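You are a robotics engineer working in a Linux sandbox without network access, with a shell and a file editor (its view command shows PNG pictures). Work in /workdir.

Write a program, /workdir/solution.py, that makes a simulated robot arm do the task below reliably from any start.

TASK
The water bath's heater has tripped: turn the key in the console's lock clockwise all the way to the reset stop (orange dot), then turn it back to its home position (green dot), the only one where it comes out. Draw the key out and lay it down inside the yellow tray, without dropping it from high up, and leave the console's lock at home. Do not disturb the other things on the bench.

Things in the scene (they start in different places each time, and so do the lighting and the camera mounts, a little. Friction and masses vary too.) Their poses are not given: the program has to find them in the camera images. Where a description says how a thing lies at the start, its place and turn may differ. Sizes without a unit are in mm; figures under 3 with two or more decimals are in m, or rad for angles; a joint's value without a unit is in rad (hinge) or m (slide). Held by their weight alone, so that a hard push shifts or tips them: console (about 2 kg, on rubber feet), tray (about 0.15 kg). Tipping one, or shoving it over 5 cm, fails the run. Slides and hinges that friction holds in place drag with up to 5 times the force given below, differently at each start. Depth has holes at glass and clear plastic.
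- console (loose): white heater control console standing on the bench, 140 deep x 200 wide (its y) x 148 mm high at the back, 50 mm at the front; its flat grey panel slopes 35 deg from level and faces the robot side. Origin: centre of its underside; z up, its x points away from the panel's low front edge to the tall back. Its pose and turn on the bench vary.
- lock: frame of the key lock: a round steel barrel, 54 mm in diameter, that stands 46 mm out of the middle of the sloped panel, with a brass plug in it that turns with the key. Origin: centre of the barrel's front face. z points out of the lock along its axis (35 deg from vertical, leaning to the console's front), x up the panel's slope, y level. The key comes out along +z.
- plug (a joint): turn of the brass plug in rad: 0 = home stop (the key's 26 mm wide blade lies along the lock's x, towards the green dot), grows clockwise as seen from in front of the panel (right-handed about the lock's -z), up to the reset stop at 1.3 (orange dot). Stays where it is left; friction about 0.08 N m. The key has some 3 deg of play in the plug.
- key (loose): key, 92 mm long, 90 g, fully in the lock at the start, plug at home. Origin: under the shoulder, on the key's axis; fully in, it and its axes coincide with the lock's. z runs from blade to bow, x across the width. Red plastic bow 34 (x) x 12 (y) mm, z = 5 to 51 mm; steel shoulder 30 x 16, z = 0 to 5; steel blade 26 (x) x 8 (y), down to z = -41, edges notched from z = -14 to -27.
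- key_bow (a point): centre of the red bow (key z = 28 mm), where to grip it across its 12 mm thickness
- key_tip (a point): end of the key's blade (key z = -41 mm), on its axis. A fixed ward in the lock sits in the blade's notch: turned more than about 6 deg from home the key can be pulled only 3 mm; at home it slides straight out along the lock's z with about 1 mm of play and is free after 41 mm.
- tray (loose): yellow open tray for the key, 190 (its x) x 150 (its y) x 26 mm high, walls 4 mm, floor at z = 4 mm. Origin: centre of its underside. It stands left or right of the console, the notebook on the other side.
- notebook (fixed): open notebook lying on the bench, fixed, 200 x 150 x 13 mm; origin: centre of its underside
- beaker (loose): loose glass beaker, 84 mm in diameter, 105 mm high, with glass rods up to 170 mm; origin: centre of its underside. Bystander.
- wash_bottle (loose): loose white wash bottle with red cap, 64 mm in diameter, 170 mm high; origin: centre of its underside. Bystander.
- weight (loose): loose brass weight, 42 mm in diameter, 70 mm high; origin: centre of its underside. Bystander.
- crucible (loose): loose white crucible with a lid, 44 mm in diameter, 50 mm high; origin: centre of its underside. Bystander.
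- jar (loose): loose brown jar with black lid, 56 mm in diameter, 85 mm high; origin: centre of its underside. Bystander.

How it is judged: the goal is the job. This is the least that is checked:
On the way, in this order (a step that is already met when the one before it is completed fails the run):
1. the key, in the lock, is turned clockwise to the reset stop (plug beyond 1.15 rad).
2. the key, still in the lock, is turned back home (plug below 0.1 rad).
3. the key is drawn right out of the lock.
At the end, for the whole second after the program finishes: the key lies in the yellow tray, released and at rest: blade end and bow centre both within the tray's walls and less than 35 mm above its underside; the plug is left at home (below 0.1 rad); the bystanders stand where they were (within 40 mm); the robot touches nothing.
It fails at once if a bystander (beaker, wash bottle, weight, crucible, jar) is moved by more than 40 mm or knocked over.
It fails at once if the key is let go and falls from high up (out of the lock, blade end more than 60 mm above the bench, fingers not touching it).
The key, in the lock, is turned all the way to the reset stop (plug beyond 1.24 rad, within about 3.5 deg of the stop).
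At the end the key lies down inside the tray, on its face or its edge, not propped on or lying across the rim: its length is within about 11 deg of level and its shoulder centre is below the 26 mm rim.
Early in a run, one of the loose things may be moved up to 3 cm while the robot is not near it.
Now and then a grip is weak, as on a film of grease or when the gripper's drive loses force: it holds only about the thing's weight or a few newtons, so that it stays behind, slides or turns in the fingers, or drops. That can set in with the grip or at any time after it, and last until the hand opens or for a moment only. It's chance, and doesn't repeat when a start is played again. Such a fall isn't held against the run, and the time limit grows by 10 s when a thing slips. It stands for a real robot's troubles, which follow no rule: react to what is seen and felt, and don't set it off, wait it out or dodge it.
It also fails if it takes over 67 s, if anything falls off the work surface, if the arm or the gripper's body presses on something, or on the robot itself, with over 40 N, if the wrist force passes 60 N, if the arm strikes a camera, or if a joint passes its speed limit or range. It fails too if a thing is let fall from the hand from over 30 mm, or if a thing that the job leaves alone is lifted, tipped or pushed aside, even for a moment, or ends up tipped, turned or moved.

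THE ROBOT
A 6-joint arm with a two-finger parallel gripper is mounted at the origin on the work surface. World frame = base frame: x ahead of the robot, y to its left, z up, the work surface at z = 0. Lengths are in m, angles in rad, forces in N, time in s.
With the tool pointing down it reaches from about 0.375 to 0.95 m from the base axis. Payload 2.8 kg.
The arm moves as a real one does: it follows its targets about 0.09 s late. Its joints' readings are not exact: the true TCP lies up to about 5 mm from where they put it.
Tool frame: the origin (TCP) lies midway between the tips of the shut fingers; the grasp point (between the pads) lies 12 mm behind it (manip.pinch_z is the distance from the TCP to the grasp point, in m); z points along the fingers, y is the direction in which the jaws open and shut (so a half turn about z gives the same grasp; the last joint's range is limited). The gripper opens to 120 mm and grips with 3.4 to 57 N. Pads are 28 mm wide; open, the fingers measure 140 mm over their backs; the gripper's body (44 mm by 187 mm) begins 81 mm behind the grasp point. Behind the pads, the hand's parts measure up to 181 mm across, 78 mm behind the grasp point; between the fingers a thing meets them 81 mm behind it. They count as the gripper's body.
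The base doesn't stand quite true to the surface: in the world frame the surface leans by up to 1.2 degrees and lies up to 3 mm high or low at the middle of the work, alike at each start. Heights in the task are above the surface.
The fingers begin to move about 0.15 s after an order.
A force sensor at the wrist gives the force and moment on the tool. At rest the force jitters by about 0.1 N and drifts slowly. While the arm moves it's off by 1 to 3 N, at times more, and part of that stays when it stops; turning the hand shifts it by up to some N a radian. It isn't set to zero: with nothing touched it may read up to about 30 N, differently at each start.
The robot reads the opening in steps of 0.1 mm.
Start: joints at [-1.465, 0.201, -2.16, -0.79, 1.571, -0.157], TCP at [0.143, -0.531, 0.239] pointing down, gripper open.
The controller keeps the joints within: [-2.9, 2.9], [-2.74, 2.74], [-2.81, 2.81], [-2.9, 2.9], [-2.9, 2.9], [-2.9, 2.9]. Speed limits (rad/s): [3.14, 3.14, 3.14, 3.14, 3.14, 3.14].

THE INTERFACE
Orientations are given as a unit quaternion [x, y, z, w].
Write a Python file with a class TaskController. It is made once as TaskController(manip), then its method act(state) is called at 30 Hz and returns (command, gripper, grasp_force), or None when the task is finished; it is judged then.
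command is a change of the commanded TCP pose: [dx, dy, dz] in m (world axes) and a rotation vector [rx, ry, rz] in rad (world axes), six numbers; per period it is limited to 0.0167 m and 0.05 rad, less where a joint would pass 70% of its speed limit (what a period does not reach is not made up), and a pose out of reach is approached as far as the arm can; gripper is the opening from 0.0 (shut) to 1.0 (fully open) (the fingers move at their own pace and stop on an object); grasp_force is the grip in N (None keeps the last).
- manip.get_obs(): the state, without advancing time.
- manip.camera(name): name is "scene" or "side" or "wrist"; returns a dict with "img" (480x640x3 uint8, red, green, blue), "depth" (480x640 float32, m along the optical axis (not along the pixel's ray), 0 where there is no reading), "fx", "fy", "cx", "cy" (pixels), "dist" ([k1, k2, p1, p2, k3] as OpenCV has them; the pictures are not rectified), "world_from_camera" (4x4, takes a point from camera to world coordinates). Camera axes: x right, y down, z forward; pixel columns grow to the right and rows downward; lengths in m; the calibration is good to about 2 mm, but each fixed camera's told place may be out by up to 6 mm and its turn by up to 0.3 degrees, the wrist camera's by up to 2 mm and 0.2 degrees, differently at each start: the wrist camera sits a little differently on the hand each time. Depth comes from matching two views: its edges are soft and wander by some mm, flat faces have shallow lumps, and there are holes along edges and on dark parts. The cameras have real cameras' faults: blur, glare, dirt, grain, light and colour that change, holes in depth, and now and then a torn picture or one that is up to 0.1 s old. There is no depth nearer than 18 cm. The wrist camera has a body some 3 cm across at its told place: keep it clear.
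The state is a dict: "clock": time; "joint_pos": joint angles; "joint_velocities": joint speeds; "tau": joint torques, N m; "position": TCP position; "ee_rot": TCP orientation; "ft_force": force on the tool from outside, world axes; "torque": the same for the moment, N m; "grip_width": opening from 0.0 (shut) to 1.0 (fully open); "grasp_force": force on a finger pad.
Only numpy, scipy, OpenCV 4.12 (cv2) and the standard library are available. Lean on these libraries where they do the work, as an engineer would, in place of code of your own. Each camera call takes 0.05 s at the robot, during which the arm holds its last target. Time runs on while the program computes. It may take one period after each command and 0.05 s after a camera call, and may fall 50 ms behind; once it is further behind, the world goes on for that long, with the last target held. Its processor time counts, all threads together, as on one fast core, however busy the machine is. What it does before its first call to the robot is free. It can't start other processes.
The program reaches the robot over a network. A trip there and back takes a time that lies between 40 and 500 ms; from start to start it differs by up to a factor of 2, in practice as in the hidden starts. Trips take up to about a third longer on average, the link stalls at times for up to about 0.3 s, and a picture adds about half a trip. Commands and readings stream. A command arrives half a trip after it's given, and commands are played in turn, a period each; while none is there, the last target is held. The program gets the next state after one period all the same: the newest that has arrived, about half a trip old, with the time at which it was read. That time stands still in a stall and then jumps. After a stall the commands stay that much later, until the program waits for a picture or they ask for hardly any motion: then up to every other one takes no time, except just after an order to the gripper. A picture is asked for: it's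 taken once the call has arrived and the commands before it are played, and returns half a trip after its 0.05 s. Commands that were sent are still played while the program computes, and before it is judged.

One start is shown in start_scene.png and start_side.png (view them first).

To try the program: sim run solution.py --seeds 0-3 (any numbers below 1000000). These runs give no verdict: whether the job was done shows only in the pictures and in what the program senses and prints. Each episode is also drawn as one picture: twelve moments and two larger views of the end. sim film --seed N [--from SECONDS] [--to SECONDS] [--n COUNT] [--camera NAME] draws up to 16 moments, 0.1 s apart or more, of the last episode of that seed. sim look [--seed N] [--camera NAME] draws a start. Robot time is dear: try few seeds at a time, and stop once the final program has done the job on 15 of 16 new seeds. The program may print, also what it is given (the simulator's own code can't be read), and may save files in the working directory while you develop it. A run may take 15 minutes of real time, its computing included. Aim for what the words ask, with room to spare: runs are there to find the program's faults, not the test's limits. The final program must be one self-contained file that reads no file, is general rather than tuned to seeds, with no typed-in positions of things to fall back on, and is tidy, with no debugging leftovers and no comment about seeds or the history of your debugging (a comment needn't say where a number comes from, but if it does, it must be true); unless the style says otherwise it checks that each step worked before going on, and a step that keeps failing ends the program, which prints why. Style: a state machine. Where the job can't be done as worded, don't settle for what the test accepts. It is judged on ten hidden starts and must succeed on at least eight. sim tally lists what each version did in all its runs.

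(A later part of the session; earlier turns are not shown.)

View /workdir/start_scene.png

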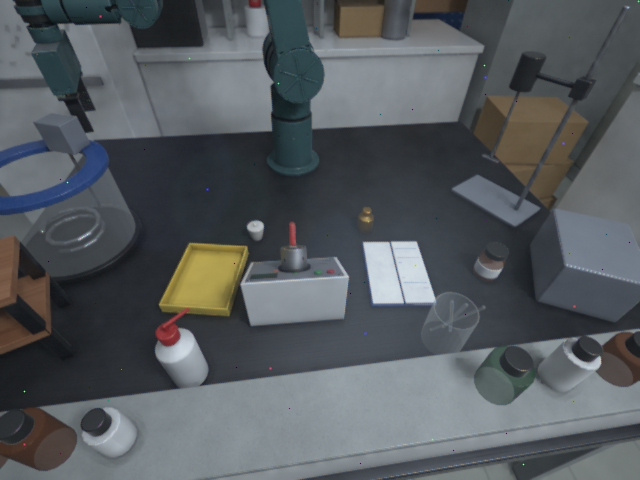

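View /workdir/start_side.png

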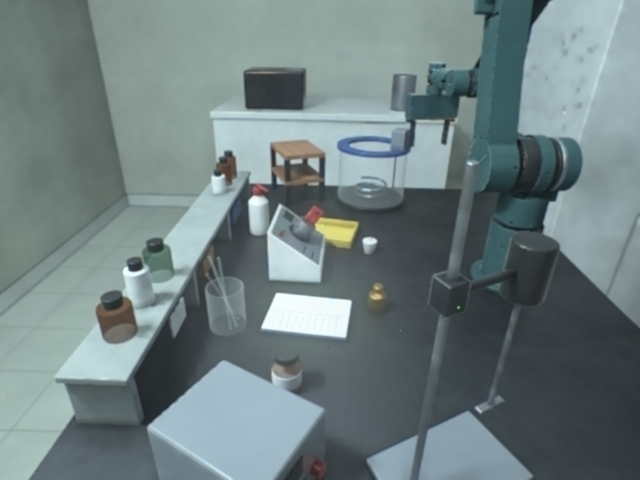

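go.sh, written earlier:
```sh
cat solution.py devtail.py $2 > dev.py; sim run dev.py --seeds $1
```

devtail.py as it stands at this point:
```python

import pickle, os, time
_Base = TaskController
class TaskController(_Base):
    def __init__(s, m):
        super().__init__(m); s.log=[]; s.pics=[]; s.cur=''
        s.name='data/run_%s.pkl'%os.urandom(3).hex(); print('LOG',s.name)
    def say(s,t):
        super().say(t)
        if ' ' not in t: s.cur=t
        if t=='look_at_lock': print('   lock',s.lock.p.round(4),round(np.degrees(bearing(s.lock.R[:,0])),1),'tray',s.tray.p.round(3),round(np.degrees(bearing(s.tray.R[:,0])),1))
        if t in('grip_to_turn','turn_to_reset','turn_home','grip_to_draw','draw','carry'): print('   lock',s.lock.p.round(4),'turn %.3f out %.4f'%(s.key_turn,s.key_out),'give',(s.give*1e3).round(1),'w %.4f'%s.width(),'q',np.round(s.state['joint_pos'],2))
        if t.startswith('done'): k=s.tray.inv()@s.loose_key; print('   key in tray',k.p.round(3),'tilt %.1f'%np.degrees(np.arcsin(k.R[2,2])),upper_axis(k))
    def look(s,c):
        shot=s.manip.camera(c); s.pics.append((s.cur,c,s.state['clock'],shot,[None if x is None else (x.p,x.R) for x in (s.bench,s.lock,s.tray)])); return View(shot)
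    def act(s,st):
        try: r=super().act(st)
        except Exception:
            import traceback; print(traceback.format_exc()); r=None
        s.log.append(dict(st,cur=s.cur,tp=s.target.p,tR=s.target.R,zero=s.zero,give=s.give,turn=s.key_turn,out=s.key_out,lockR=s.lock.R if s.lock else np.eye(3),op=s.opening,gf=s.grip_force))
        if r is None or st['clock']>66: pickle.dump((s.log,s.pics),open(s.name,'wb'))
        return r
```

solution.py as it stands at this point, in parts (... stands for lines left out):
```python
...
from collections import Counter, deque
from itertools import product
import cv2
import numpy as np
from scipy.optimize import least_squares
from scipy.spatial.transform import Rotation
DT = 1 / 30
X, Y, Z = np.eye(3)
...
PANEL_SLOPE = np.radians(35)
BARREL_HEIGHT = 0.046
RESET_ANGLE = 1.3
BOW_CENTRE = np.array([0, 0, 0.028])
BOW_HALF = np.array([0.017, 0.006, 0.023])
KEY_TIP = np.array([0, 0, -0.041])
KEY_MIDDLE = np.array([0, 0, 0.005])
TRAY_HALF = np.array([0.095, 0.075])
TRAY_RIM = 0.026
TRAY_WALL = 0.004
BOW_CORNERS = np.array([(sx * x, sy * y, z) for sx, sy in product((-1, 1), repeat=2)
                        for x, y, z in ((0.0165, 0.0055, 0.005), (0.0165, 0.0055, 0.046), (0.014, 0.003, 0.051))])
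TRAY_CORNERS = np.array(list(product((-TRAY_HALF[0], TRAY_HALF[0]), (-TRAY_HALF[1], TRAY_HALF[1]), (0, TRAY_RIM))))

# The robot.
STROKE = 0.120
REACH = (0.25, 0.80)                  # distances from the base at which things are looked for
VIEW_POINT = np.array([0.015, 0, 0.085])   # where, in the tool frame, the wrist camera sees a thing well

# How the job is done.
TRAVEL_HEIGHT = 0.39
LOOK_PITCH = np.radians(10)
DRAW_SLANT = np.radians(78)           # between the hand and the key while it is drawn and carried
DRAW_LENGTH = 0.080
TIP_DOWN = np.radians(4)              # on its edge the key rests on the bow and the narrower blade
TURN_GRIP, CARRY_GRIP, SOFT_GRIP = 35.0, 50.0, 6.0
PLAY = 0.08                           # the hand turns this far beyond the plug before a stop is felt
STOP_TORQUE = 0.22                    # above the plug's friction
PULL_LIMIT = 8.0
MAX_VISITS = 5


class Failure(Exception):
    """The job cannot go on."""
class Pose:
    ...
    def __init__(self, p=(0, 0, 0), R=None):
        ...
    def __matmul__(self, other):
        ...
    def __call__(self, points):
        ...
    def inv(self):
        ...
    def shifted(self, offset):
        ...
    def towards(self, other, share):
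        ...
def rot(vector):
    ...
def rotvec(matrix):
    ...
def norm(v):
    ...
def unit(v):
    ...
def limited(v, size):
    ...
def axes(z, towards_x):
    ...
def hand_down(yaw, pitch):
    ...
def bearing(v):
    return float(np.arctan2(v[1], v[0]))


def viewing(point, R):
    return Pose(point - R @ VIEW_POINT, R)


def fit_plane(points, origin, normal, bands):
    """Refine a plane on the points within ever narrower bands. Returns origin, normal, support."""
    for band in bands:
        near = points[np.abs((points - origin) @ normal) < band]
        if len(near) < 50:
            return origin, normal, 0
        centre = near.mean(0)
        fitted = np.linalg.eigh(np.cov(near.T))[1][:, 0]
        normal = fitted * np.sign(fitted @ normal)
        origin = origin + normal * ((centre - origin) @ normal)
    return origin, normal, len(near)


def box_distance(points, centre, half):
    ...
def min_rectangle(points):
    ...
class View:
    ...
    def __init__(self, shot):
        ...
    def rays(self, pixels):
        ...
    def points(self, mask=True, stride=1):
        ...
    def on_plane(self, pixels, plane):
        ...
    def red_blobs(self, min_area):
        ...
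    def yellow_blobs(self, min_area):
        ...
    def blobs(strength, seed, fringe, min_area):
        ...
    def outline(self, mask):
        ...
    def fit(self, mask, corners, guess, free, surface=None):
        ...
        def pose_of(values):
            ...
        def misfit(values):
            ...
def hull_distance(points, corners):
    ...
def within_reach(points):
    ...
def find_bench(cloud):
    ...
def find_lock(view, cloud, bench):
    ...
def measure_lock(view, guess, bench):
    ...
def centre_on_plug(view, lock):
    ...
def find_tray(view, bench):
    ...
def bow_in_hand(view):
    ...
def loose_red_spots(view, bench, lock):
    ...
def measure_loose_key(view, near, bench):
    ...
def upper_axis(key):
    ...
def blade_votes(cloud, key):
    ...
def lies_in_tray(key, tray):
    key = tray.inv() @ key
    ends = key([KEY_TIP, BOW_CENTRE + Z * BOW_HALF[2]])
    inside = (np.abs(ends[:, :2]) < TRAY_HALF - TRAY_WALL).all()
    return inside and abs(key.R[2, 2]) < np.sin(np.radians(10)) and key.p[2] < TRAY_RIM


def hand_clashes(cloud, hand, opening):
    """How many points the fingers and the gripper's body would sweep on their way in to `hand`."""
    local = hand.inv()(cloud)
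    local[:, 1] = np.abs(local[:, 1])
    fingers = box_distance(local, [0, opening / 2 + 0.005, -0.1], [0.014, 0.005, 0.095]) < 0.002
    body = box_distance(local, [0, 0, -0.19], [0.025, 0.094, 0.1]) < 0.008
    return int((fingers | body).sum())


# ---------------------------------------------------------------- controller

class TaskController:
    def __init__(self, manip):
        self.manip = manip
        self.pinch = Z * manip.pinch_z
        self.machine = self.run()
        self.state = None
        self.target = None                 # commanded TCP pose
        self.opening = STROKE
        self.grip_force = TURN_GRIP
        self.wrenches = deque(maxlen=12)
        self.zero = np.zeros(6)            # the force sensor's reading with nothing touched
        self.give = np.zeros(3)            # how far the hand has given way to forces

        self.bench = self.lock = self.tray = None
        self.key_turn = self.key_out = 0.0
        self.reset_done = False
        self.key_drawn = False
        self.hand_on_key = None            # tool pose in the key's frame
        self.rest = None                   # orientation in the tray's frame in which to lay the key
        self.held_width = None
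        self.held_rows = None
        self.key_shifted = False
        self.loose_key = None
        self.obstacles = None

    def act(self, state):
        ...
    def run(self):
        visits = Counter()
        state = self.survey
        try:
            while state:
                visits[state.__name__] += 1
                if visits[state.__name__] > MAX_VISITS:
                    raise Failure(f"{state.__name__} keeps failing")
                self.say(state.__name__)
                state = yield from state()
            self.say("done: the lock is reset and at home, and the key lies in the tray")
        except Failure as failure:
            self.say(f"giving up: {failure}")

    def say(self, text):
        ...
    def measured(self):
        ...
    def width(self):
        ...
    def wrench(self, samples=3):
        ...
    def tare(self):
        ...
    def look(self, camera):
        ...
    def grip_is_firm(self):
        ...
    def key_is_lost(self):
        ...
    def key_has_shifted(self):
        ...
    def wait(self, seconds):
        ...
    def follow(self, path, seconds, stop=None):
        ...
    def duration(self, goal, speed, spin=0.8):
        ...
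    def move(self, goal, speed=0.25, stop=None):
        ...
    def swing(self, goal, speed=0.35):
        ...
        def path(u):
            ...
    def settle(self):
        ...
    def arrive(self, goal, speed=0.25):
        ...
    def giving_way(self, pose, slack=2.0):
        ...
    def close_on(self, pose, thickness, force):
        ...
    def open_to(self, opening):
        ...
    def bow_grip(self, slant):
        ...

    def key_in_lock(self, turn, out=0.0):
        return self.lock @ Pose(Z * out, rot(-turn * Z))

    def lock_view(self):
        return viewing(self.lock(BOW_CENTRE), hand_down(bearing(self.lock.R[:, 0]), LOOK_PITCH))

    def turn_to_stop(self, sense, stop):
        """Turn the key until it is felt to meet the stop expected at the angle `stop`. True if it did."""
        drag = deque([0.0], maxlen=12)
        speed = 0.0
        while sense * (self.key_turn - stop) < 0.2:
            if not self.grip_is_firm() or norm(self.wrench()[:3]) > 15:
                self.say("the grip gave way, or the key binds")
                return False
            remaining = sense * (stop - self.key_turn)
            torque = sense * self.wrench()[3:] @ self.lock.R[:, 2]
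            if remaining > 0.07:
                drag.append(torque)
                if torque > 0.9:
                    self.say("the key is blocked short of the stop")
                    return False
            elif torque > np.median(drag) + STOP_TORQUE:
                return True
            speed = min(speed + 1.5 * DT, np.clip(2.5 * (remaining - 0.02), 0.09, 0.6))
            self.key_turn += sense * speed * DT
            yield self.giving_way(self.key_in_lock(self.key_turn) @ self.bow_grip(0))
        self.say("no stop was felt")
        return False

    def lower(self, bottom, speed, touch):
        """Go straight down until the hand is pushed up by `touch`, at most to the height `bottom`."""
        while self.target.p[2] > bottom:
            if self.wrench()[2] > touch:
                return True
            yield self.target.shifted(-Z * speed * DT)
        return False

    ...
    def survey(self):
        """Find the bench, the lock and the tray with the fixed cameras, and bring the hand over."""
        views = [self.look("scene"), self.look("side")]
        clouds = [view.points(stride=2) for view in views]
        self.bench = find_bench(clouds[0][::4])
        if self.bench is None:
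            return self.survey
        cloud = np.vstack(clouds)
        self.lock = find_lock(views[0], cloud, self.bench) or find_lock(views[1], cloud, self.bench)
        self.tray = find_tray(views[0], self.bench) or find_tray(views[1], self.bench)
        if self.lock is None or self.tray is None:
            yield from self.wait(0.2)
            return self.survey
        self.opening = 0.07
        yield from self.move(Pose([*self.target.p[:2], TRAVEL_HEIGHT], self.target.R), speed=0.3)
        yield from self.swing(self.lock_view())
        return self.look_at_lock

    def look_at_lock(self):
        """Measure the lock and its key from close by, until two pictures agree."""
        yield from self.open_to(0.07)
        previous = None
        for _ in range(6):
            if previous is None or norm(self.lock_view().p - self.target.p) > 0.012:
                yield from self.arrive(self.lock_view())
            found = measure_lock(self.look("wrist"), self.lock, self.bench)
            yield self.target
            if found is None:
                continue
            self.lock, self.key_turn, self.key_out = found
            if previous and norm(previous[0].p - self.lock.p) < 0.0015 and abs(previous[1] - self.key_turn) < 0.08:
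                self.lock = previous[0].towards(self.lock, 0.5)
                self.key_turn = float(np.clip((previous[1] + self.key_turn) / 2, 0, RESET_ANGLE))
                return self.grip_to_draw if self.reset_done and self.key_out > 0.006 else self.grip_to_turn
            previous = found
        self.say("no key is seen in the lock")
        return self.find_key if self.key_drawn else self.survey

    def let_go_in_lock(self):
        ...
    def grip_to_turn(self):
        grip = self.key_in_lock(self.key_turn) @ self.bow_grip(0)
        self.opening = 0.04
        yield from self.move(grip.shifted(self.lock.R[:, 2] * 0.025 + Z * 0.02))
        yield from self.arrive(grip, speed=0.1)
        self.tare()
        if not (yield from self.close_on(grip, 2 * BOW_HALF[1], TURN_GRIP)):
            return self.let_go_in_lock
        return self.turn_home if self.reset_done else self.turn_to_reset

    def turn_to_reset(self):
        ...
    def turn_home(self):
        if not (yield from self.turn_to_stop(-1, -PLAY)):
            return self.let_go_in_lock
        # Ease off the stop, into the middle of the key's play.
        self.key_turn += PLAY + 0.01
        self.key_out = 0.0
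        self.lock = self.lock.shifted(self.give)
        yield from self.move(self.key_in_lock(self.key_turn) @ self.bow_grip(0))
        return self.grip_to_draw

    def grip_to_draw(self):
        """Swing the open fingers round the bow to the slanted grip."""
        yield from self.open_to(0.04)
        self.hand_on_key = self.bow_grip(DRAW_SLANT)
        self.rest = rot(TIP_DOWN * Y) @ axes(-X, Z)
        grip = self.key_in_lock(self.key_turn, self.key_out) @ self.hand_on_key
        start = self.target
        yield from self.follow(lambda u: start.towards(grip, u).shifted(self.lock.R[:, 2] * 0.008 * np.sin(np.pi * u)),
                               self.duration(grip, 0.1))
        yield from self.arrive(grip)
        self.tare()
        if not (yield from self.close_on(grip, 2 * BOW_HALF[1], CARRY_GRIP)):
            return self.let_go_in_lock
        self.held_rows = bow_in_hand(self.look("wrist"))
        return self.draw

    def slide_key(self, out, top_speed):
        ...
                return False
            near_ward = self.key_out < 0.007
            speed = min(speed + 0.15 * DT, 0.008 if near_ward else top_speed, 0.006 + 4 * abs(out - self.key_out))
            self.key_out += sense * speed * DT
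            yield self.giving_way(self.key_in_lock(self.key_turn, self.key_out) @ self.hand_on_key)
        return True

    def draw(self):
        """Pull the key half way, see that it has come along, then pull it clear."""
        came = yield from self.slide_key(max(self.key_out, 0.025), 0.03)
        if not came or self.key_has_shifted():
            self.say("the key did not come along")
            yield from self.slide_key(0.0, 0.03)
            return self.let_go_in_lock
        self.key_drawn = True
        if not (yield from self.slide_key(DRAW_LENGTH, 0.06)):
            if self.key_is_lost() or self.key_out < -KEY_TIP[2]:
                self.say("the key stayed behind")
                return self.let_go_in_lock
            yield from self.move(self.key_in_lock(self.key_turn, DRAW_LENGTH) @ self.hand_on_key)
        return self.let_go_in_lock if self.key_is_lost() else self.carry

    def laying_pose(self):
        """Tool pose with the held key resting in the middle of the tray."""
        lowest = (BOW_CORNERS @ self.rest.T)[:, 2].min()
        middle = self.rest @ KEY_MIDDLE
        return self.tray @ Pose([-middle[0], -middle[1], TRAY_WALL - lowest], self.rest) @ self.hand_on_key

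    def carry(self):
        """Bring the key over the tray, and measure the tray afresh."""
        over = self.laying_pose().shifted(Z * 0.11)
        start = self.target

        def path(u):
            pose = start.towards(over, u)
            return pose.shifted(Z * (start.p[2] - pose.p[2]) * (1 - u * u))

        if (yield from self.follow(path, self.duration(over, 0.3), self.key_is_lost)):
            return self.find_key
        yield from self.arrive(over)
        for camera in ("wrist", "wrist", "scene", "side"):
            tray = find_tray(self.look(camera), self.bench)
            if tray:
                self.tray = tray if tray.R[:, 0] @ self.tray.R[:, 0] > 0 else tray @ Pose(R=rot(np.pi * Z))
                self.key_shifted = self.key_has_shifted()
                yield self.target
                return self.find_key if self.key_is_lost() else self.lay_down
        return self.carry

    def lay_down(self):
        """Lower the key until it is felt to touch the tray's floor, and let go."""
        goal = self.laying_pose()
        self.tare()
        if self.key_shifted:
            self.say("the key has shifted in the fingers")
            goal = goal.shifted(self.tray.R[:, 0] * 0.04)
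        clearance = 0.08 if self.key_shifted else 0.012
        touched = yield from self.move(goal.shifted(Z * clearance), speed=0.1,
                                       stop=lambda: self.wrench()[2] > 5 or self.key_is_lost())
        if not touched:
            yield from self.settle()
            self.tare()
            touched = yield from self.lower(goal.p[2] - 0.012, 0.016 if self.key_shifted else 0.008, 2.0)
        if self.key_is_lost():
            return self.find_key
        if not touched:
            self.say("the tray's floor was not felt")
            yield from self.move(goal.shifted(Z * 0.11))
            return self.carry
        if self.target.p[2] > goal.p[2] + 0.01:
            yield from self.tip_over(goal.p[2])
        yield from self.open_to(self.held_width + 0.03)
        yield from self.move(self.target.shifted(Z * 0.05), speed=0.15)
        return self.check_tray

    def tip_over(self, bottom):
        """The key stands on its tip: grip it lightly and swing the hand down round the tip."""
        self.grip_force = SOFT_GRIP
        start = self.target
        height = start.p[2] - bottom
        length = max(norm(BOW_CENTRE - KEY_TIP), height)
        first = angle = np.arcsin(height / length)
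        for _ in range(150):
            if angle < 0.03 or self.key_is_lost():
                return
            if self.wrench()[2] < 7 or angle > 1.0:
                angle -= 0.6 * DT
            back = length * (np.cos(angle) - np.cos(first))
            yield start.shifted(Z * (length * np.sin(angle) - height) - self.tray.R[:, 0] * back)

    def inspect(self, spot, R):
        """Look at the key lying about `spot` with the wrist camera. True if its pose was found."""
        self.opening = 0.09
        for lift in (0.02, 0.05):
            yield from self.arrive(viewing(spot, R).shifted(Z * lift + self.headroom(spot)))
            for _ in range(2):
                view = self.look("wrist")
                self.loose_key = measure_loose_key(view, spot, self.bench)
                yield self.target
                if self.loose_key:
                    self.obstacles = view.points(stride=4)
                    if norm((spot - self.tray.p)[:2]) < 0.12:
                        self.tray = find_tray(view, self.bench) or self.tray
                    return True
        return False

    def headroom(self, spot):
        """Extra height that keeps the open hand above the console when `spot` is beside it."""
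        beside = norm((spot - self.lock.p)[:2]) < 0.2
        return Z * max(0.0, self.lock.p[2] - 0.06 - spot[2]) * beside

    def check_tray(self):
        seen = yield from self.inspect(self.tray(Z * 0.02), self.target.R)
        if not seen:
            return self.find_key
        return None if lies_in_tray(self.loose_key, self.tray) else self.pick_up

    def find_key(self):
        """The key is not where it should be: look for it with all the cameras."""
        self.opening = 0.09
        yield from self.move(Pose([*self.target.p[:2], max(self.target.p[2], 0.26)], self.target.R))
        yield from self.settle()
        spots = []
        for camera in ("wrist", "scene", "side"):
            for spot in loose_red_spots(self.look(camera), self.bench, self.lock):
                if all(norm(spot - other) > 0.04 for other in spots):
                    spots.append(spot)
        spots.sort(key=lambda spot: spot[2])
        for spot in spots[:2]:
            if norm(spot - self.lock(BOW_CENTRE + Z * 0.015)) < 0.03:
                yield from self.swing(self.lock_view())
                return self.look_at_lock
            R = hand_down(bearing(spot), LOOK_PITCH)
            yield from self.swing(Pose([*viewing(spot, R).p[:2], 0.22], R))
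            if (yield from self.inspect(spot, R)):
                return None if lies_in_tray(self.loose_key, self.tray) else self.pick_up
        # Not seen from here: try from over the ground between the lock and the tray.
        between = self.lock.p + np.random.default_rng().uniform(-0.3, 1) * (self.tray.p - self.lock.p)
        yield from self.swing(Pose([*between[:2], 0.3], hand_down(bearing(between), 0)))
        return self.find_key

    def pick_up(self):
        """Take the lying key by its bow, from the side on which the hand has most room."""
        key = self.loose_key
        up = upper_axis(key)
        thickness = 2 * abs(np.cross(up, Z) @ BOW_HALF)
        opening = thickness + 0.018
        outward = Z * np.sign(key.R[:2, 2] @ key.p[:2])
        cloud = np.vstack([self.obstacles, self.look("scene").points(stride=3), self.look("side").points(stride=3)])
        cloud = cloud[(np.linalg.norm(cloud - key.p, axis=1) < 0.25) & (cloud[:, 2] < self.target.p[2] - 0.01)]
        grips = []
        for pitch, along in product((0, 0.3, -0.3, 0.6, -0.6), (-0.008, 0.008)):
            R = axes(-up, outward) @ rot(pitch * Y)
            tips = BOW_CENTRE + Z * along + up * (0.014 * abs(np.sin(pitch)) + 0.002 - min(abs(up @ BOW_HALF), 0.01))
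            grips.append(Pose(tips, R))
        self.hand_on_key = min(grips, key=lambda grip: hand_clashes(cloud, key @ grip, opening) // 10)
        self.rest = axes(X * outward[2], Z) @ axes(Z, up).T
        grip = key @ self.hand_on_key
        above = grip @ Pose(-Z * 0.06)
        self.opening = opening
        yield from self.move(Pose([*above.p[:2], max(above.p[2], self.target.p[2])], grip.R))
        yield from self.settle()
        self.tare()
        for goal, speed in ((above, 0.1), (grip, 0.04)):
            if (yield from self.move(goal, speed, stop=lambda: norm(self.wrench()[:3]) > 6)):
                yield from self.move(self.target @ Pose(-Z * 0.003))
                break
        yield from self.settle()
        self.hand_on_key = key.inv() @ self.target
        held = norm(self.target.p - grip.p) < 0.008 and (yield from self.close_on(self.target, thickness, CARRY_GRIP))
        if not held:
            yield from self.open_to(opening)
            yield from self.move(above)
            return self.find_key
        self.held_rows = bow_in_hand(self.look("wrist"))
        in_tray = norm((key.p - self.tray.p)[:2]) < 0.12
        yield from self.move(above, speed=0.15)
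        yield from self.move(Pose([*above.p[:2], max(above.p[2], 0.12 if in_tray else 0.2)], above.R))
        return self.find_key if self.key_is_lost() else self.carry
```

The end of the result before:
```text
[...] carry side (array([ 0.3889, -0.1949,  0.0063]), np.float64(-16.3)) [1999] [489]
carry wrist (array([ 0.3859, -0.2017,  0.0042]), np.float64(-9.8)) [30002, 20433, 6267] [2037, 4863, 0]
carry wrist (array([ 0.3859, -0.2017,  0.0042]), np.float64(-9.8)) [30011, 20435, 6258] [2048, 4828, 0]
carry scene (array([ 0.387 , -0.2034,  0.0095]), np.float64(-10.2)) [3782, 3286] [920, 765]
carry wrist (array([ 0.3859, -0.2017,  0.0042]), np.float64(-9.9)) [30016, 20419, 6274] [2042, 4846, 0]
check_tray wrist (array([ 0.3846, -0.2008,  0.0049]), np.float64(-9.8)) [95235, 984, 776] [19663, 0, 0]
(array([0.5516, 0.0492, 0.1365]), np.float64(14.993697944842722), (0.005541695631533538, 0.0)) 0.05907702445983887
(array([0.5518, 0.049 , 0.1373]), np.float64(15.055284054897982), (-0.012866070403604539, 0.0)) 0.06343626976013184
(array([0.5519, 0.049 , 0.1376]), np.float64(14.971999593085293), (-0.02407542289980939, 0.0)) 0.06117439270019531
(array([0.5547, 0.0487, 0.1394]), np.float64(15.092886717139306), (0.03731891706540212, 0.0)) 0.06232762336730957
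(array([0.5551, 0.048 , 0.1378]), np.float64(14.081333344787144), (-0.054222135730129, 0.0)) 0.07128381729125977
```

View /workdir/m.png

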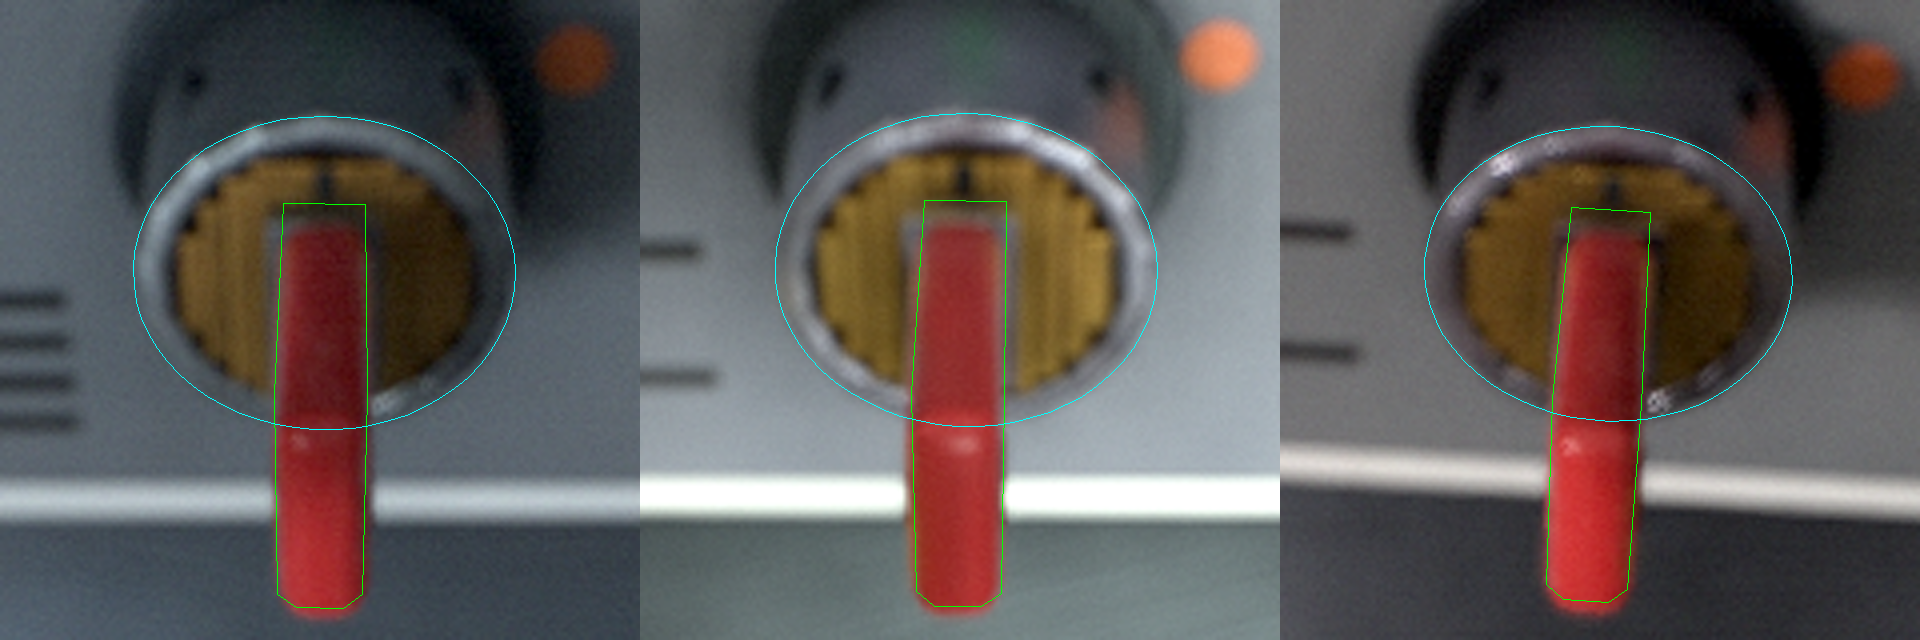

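```bash
cd /workdir; python3 - <<'E'
s=open('solution.py').read()
def rep(a,b):
    global s
    assert s.count(a)==1,a
    s=s.replace(a,b)
def between(a,b,new):
    global s
    i=s.index(a);j=s.index(b,i) if b else len(s)
    s=s[:i]+new+s[j:]
between("def hand_clashes","# ---------------------------------------------------------------- controller",'''def body_clearance(cloud, hand):
    """Room between the points (bar a few strays) and the gripper's body on its way in to `hand`."""
    distances = box_distance(hand.inv()(cloud), [0, 0, -0.22], [0.025, 0.094, 0.13])
    return np.partition(distances, 5)[5] if len(distances) > 5 else np.inf


def finger_clashes(cloud, hand, opening):
    """How many points the open fingers would sweep on their way in to `hand`."""
    local = hand.inv()(cloud)
    local[:, 1] = np.abs(local[:, 1])
    return int((box_distance(local, [0, opening / 2 + 0.005, -0.08], [0.014, 0.005, 0.075]) < 0.002).sum())


''')
rep('''def fit_plane(''','''def overhead(spot):
    """Tool orientation for looking down at `spot`; near the base the hand leans outwards."""
    return hand_down(bearing(spot), np.clip(3 * (norm(spot[:2]) - 0.42), -0.5, LOOK_PITCH))


def fit_plane(''')
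rep("VIEW_POINT =","HAND_LENGTH = 0.24                    # from the TCP back to the wrist\nWRIST_MIN_REACH = 0.375\nVIEW_POINT =")
rep("STOP_TORQUE = 0.22 ","MAX_DRAG = 0.4                        # the plug's friction at its worst\nSTOP_TORQUE = 0.22 ")
between("        self.bench = self.lock","    def act(",'''        self.visits = Counter()

        self.bench = self.lock = self.tray = None
        self.tall_things = None            # points of everything that the gripper's body might meet
        self.key_turn = self.key_out = 0.0
        self.drag = deque([MAX_DRAG], maxlen=12)
        self.reset_done = self.at_home = self.key_drawn = False
        self.hand_on_key = None            # tool pose in the key's frame
        self.rest = None                   # orientation in which to lay the key, its length along x
        self.place = Pose()                # where in the tray to lay it
        self.held_width = None
        self.held_rows = None
        self.key_shifted = False
        self.loose_key = None
        self.surroundings = None           # points round the loose key

''')
rep("        self.give = np.zeros(3)            # how far the hand has given way to forces\n\n","        self.give = np.zeros(3)            # how far the hand has given way to forces\n")
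rep("        visits = Counter()\n        state","        state")
rep("                visits[state.__name__] += 1\n                if visits[","                self.visits[state.__name__] += 1\n                if self.visits[")
between("    def turn_to_stop","    def lower(",'''    def turn_to_stop(self, sense, stop):
        """Turn the key until it is felt to meet the stop expected at the angle `stop`. True if it did."""
        start, speed = self.key_turn, 0.0
        while sense * (self.key_turn - stop) < 0.2:
            if not self.grip_is_firm():
                self.say("the grip gave way")
                return False
            remaining = sense * (stop - self.key_turn)
            torque = sense * self.wrench()[3:] @ self.lock.R[:, 2]
            if norm(self.wrench()[:3]) > 15 or (remaining > 0.07 and torque > MAX_DRAG + 2 * STOP_TORQUE):
                self.say("the key binds")
                return False
            if remaining <= 0.07:
                if torque > np.median(self.drag) + STOP_TORQUE:
                    return True
            elif abs(self.key_turn - start) > 5 * PLAY:
                self.drag.append(torque)
            speed = min(speed + 1.5 * DT, np.clip(2.5 * (remaining - 0.02), 0.09, 0.6))
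            self.key_turn += sense * speed * DT
            yield self.giving_way(self.key_in_lock(self.key_turn) @ self.bow_grip(0))
        self.say("no stop was felt")
        return False

''')
rep('''            if self.wrench()[2] > touch:
                return True
''','''            if self.wrench()[2] > touch:
                yield self.target.shifted(Z * speed * 0.15)
                return True
''')
rep("        self.opening = 0.07\n        yield from self.move(Pose([*self.target.p[:2], TRAVEL","        self.tall_things = cloud[(cloud[:, 2] > 0.06) & (cloud[:, 2] < 0.35) & within_reach(cloud)]\n        self.opening = 0.07\n        yield from self.move(Pose([*self.target.p[:2], TRAVEL")
rep("                return self.grip_to_draw if self.reset_done and self.key_out > 0.006 else self.grip_to_turn\n",
"""                free = self.key_out > 0.008 or (self.at_home and self.key_turn < 0.15)
                if self.reset_done and free:
                    self.key_turn = 0.0
                    return self.grip_to_draw
                return self.grip_to_turn
""")
rep('''        yield from self.move(grip.shifted(self.lock.R[:, 2] * 0.025 + Z * 0.02))
''','''        before = Pose(grip.p + self.lock.R[:, 2] * 0.04, rot(self.lock.R[:, 1] * 0.25) @ grip.R)
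        yield from self.move(before, speed=0.12)
''')
rep("yield from self.arrive(grip, speed=0.1)","yield from self.arrive(grip, speed=0.07)")
between("        # Ease off the stop","    def grip_to_draw",'''        self.at_home = True
        # Ease off the stop, into the middle of the key's play.
        for _ in range(10):
            self.key_turn += (PLAY + 0.01) / 10
            yield self.giving_way(self.key_in_lock(self.key_turn) @ self.bow_grip(0))
        yield from self.wait(0.2)
        # The key has shown the hand where, sideways, the lock really is.
        self.lock = self.lock @ Pose(Y * self.lock.inv()(self.state["position"]))
        self.key_out = 0.0
        return self.grip_to_draw

''')
rep('''        yield from self.open_to(0.04)
        self.hand_on_key = self.bow_grip(DRAW_SLANT)''','''        yield from self.open_to(0.04)
        self.tray = find_tray(self.look("scene"), self.bench) or self.tray
        self.hand_on_key = self.bow_grip(DRAW_SLANT)''')
between("    def draw(self)","    def carry(",'''    def draw(self):
        """Pull the key half way, see that it has come along, then pull it clear."""
        came = yield from self.slide_key(max(self.key_out, 0.025), 0.03)
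        if not came and self.grip_is_firm():
            self.at_home = False
        if came and not self.key_has_shifted():
            self.key_drawn = True
            came = yield from self.slide_key(DRAW_LENGTH, 0.06)
            if came or self.key_out > -KEY_TIP[2]:
                yield from self.slide_clear()
                if not self.key_is_lost():
                    return self.carry
        self.say("the key did not come along")
        if not self.key_is_lost():
            yield from self.slide_key(0.0, 0.03)
        return self.let_go_in_lock

    def slide_clear(self):
        """Finish the pull, however the grip holds: past the blade's length there is no going back in."""
        if self.key_out < DRAW_LENGTH - 0.001:
            yield from self.move(self.key_in_lock(self.key_turn, DRAW_LENGTH).shifted(self.give) @ self.hand_on_key, 0.08)

    def laying_pose(self, place):
        """Tool pose with the held key resting on the tray's floor, its middle at `place`."""
        lowest = (BOW_CORNERS @ self.rest.T)[:, 2].min()
        middle = self.rest @ KEY_MIDDLE
        return self.tray @ place @ Pose([-middle[0], -middle[1], TRAY_WALL - lowest], self.rest) @ self.hand_on_key

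    def choose_place(self):
        """The middle of the tray, unless the gripper's body has more room beside it or turned a little."""
        near = self.tall_things[np.linalg.norm((self.tall_things - self.tray.p)[:, :2], axis=1) < 0.2]
        places = [Pose(Y * side, rot(yaw * Z)) for yaw, side in product((0, 0.5, -0.5), (0, 0.022, -0.022))]
        self.place = max(places, key=lambda place: min(body_clearance(near, self.laying_pose(place)), 0.035))

''')
rep("        over = self.laying_pose().shifted(Z * 0.11)\n","        self.choose_place()\n        over = self.laying_pose(self.place).shifted(Z * 0.11)\n")
between("    def lay_down",None,'''    def lay_down(self):
        """Lower the key until it is felt to touch the tray's floor, and let go."""
        goal = self.laying_pose(self.place)
        blade = (self.tray @ self.place).R @ self.rest @ -Z
        blade = unit(blade * [1, 1, 0])
        clearance, speed = 0.009, 0.008
        if self.key_shifted:
            self.say("the key has shifted in the fingers")
            goal = goal.shifted(blade * 0.012)
            clearance, speed = 0.08, 0.018
        self.tare()
        touched = yield from self.move(goal.shifted(Z * clearance), speed=0.1,
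                                       stop=lambda: self.wrench()[2] > 5 or self.key_is_lost())
        if touched:
            yield from self.move(self.measured().shifted(Z * 0.006))
        yield from self.settle()
        self.tare()
        touched = not self.key_is_lost() and (yield from self.lower(goal.p[2] - 0.012, speed, 2.0))
        if self.key_is_lost():
            return self.find_key
        if not touched:
            self.say("the tray's floor was not felt")
            yield from self.move(goal.shifted(Z * 0.11))
            return self.carry
        if self.target.p[2] > goal.p[2] + 0.009:
            yield from self.tip_over(goal.p[2], blade)
        yield from self.open_to(self.held_width + 0.03)
        yield from self.move(self.target.shifted(Z * 0.05), speed=0.15)
        return self.check_tray

    def tip_over(self, bottom, blade):
        """The key stands on its tip: grip it lightly and swing the hand down round the tip."""
        self.say("the key hangs down; laying it over")
        self.grip_force = SOFT_GRIP
        start = self.target
        height = start.p[2] - bottom
        length = max(norm(BOW_CENTRE - KEY_TIP), height)
        first = angle = np.arcsin(height / length)
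        for _ in range(150):
            if angle < 0.03 or self.key_is_lost():
                break
            if self.wrench()[2] < 7 or angle > 1.0:
                angle -= 0.6 * DT
            back = min(length * (np.cos(angle) - np.cos(first)), 0.052)
            yield start.shifted(Z * (length * np.sin(angle) - height) - blade * back)
        yield from self.settle()

    def inspect(self, spot, R, height):
        """Look at the key lying about `spot`, the TCP at least `height` up. True if its pose was found."""
        self.opening = 0.08
        pose = viewing(spot, R)
        for lift in (0.0, 0.04):
            yield from self.arrive(Pose([*pose.p[:2], max(pose.p[2], height) + lift], R))
            for _ in range(2):
                view = self.look("wrist")
                self.loose_key = measure_loose_key(view, spot, self.bench)
                yield self.target
                if self.loose_key:
                    self.surroundings = view.points(stride=3)
                    if self.by_tray(spot):
                        self.tray = find_tray(view, self.bench) or self.tray
                    return True
        return False

    def by_tray(self, point):
        return (np.abs(self.tray.inv()(point)[:2]) < TRAY_HALF + 0.01).all()

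    def check_tray(self):
        """Look whether the key lies as it should."""
        if not (yield from self.inspect((self.tray @ self.place)(Z * 0.02), self.target.R, 0.125)):
            return self.find_key
        return None if lies_in_tray(self.loose_key, self.tray) else self.pick_up

    def find_key(self):
        """The key is not where it should be: look for it with all the cameras."""
        self.opening = 0.08
        if self.visits["find_key"] > 1:
            share = (0.5, 0.0, 1.0)[self.visits["find_key"] % 3]
            spot = self.lock.towards(self.tray, share).p * [0.9, 0.9, 0]
            yield from self.move(Pose([*self.target.p[:2], max(self.target.p[2], 0.2)], self.target.R))
            yield from self.swing(Pose(spot + Z * 0.28, overhead(spot)))
        else:
            yield from self.move(Pose([*self.target.p[:2], max(self.target.p[2], 0.24)], self.target.R))
        yield from self.settle()
        spots = []
        for camera in ("wrist", "scene", "side"):
            for spot in loose_red_spots(self.look(camera), self.bench, self.lock):
                if all(norm(spot - other) > 0.04 for other in spots):
                    spots.append(spot)
        for spot in sorted(spots, key=lambda spot: spot[2])[:2]:
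            if norm(spot - self.lock(BOW_CENTRE + Z * 0.015)) < 0.03:
                yield from self.swing(self.lock_view())
                return self.look_at_lock
            R = overhead(spot)
            above = viewing(spot, R).p
            height = 0.19 if norm((above - self.lock.p)[:2]) < 0.14 else 0.14
            yield from self.swing(Pose([*above[:2], max(above[2], 0.2)], R))
            if (yield from self.inspect(spot, R, height)):
                return None if lies_in_tray(self.loose_key, self.tray) else self.pick_up
        return self.find_key

    def choose_grip(self, up, outward, opening):
        """Of the grips from above on the lying key's bow, the plainest that has room. In the key's frame."""
        key = self.loose_key
        seen = np.vstack([self.surroundings, self.look("scene").points(stride=2)])
        cloud = np.vstack([seen[seen[:, 2] < self.target.p[2] - 0.01], self.tall_things])
        cloud = cloud[np.linalg.norm(cloud - key.p, axis=1) < 0.22]
        close = cloud[np.linalg.norm(cloud - key(BOW_CENTRE), axis=1) < 0.11]
        cloud = cloud[cloud[:, 2] > 0.04]

        def trouble(grip):
            hand = key @ grip
            cramped = max(0.0, WRIST_MIN_REACH - norm(hand(-Z * HAND_LENGTH)[:2]))
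            return (finger_clashes(close, hand, opening) // 10 + 1000 * max(0.0, 0.01 - body_clearance(cloud, hand))
                    + 200 * cramped)

        depth = min(abs(up @ BOW_HALF), 0.01) - 0.002
        grips = [Pose(BOW_CENTRE + Z * along + up * (0.014 * abs(np.sin(pitch)) - depth), axes(-up, outward) @ rot(pitch * Y))
                 for pitch, along in product((0, 0.3, -0.3, 0.6, -0.6), (-0.006, 0.008))]
        return min(grips, key=trouble)

    def pick_up(self):
        """Take the lying key by its bow."""
        key = self.loose_key
        up = upper_axis(key)
        thickness = 2 * abs(np.cross(up, Z) @ BOW_HALF)
        self.opening = opening = thickness + 0.018
        outward = 1 if key.R[:2, 2] @ key.p[:2] > 0 else -1
        self.rest = axes(X * outward, Z) @ axes(Z, up).T
        grip = key @ self.choose_grip(up, Z * outward, opening)
        above = grip @ Pose(-Z * 0.05)
        yield from self.arrive(Pose([*above.p[:2], max(above.p[2], self.target.p[2])], grip.R))
        self.tare()
        for goal, speed in ((above, 0.12), (grip, 0.045)):
            if (yield from self.move(goal, speed, stop=lambda: norm(self.wrench()[:3]) > 6)):
                yield from self.move(self.measured() @ Pose(-Z * 0.002))
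                break
        yield from self.settle()
        self.tare()
        self.hand_on_key = key.inv() @ self.target
        held = norm(self.target.p - grip.p) < 0.008 and (yield from self.close_on(self.target, thickness, CARRY_GRIP))
        if not held:
            self.say("the key was not gripped")
            yield from self.open_to(opening)
            yield from self.move(above)
            seen = yield from self.inspect(key(BOW_CENTRE), grip.R, 0.14)
            return self.pick_up if seen else self.find_key
        self.held_rows = bow_in_hand(self.look("wrist"))
        yield from self.move(above, speed=0.15)
        yield from self.move(Pose([*above.p[:2], max(above.p[2], 0.12 if self.by_tray(key.p) else 0.2)], above.R))
        return self.find_key if self.key_is_lost() else self.carry
''')
open('solution.py','w').write(s)
E
sed -i "s|if t.startswith('done'):|if t=='lay_down': print('   place',s.place.p,rotvec(s.place.R).round(2),'q',np.round(s.state['joint_pos'],2))\n        if t=='pick_up': k=s.loose_key; print('   loose key',k.p.round(3),k.R[:,2].round(2),upper_axis(k))\n        if t.startswith('done'):|" devtail.py
bash go.sh 5-7
```

```text
seed 5: ran (44.73 s)
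  peaks (forces smoothed over 0.04 s; joint_speed as a share of its limit): {'wrist_N': 9.85, 'joint_speed': 0.58}
  printed:
    LOG data/run_ee9374.pkl
      0.0 s  survey
      4.5 s  look_at_lock
       lock [0.5849 0.0405 0.1442] -5.1 tray [ 0.415 -0.216  0.01 ] -9.0
      6.3 s  grip_to_turn
       lock [0.5784 0.0395 0.134 ] turn 0.000 out 0.0000 give [0. 0. 0.] w 0.0700 q [-0.08  0.17 -2.32 -1.09  1.57  0.01]
      9.5 s  turn_to_reset
       lock [0.5784 0.0395 0.134 ] turn 0.000 out 0.0000 give [0. 0. 0.] w 0.0119 q [-0.05  0.88 -2.41 -2.32  1.5   0.07]
     13.4 s  turn_home
       lock [0.5784 0.0395 0.134 ] turn 1.425 out 0.0000 give [-1.4 -1.4 -0.9] w 0.0119 q [-0.05  0.88 -2.42 -2.32  1.5   1.47]
     17.9 s  grip_to_draw
       lock [0.5785 0.0401 0.134 ] turn -0.013 out 0.0000 give [-1.1  2.5 -3.2] w 0.0119 q [-0.05  0.89 -2.41 -2.34  1.5   0.04]
     22.7 s  let_go_in_lock
     23.4 s  look_at_lock
       lock [0.5785 0.0401 0.134 ] -7.8 tray [ 0.389 -0.205  0.01 ] -8.8
     27.4 s  grip_to_draw
       lock [0.5788 0.0403 0.1341] turn 0.000 out 0.0000 give [ 0. -0.  0.] w 0.0700 q [-0.07  0.19 -2.34 -1.13  1.56  0.07]
     31.7 s  draw
       lock [0.5788 0.0403 0.1341] turn 0.000 out 0.0000 give [0. 0. 0.] w 0.0118 q [-0.09  0.66 -1.47  0.19  1.61  0.07]
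     35.2 s  carry
       lock [0.5788 0.0403 0.1341] turn 0.000 out 0.0799 give [ 0. -0. -0.] w 0.0118 q [-0.09  0.5  -1.55  0.27  1.62  0.07]
     38.8 s  lay_down
       place [0. 0. 0.] [0. 0. 0.] q [-0.74  0.39 -2.7  -1.64  1.63 -0.58]
     42.4 s  check_tray
     43.4 s  done: the lock is reset and at home, and the key lies in the tray
       key in tray [0.004 0.001 0.02 ] tilt 1.7 [1. 0. 0.]
seed 6: ran (49.59 s)
  peaks (forces smoothed over 0.04 s; joint_speed as a share of its limit): {'wrist_N': 8.39, 'joint_speed': 0.52}
  printed:
    LOG data/run_5750a0.pkl
      0.0 s  survey
      4.0 s  look_at_lock
       lock [ 0.5678 -0.0148  0.1487] -2.8 tray [ 0.369 -0.221  0.009] 12.4
      6.8 s  grip_to_turn
       lock [ 0.5548 -0.0171  0.1393] turn 0.015 out 0.0000 give [0. 0. 0.] w 0.0700 q [-0.21  0.12 -2.41 -1.13  1.59 -0.12]
     10.5 s  turn_to_reset
       lock [ 0.5548 -0.0171  0.1393] turn 0.015 out 0.0000 give [0. 0. 0.] w 0.0120 q [-0.21  0.88 -2.5  -2.41  1.63 -0.09]
     15.3 s  the grip gave way
     15.3 s  let_go_in_lock
     16.2 s  look_at_lock
       lock [ 0.5548 -0.0171  0.1393] -4.8 tray [ 0.369 -0.221  0.009] 12.4
     20.7 s  grip_to_turn
       lock [ 0.5546 -0.0169  0.1391] turn 1.292 out 0.0000 give [0.4 0.4 1. ] w 0.0700 q [-0.21  0.12 -2.41 -1.13  1.59 -0.12]
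     25.8 s  turn_to_reset
       lock [ 0.5546 -0.0169  0.1391] turn 1.292 out 0.0000 give [0.1 0.  0. ] w 0.0119 q [-0.21  0.89 -2.5  -2.41  1.63  1.19]
     27.0 s  turn_home
       lock [ 0.5546 -0.0169  0.1391] turn 1.410 out 0.0000 give [0.1 0.  0. ] w 0.0119 q [-0.21  0.88 -2.5  -2.41  1.63  1.28]
     31.6 s  grip_to_draw
       lock [ 0.5546 -0.0173  0.1391] turn -0.031 out 0.0000 give [-0.2  1.  -1.1] w 0.0119 q [-0.21  0.89 -2.5  -2.41  1.62 -0.14]
     36.4 s  draw
       lock [ 0.5546 -0.0173  0.1391] turn -0.031 out 0.0000 give [0. 0. 0.] w 0.0118 q [-0.15  0.62 -1.54  0.17  1.49 -0.04]
     39.9 s  carry
       lock [ 0.5546 -0.0173  0.1391] turn -0.031 out 0.0799 give [ 0.  -0.1 -0.1] w 0.0118 q [-0.16  0.45 -1.62  0.26  1.49 -0.04]
     42.7 s  lay_down
       place [0. 0. 0.] [0. 0. 0.] q [-0.82  0.37 -2.64 -1.52  1.68 -1.02]
     46.9 s  check_tray
     48.2 s  done: the lock is reset and at home, and the key lies in the tray
       key in tray [ 0.001 -0.003  0.021] tilt 0.4 [1. 0. 0.]
seed 7: ran (36.46 s)
  peaks (forces smoothed over 0.04 s; joint_speed as a share of its limit): {'wrist_N': 7.0, 'joint_speed': 0.51}
  printed:
    LOG data/run_19578a.pkl
      0.0 s  survey
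      4.4 s  look_at_lock
       lock [0.5681 0.0553 0.1429] -7.5 tray [0.487 0.308 0.001] -7.8
      6.1 s  grip_to_turn
       lock [0.5625 0.0524 0.1358] turn 0.000 out 0.0000 give [0. 0. 0.] w 0.0700 q [-0.04  0.15 -2.36 -1.1   1.55  0.09]
      9.4 s  turn_to_reset
       lock [0.5625 0.0524 0.1358] turn 0.000 out 0.0000 give [ 0. -0.  0.] w 0.0120 q [-0.01  0.87 -2.45 -2.34  1.46  0.14]
     13.2 s  turn_home
       lock [0.5625 0.0524 0.1358] turn 1.416 out 0.0000 give [1.5 0.4 0.4] w 0.0120 q [-0.01  0.87 -2.45 -2.34  1.46  1.52]
     17.9 s  grip_to_draw
       lock [0.5627 0.0535 0.1358] turn -0.039 out 0.0000 give [ 0.4 -2.6 -0.1] w 0.0119 q [-0.01  0.87 -2.45 -2.34  1.46  0.04]
     23.1 s  draw
       lock [0.5627 0.0535 0.1358] turn -0.039 out 0.0000 give [0. 0. 0.] w 0.0118 q [-0.07  0.64 -1.51  0.18  1.6   0.09]
     26.7 s  carry
       lock [0.5627 0.0535 0.1358] turn -0.039 out 0.0799 give [ 0.  0. -0.] w 0.0118 q [-0.06  0.47 -1.59  0.27  1.61  0.1 ]
     29.6 s  lay_down
       place [0. 0. 0.] [0. 0. 0.] q [ 0.47  0.51 -2.32 -1.36  1.48  0.6 ]
     33.8 s  check_tray
     35.1 s  done: the lock is reset and at home, and the key lies in the tray
       key in tray [0.005 0.002 0.02 ] tilt 0.5 [1. 0. 0.]
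seed 5 drawn, picture: /workdir/pics/film_10_5.png
seed 6 drawn, picture: /workdir/pics/film_10_6.png
seed 7 drawn, picture: /workdir/pics/film_10_7.png
3 run
```

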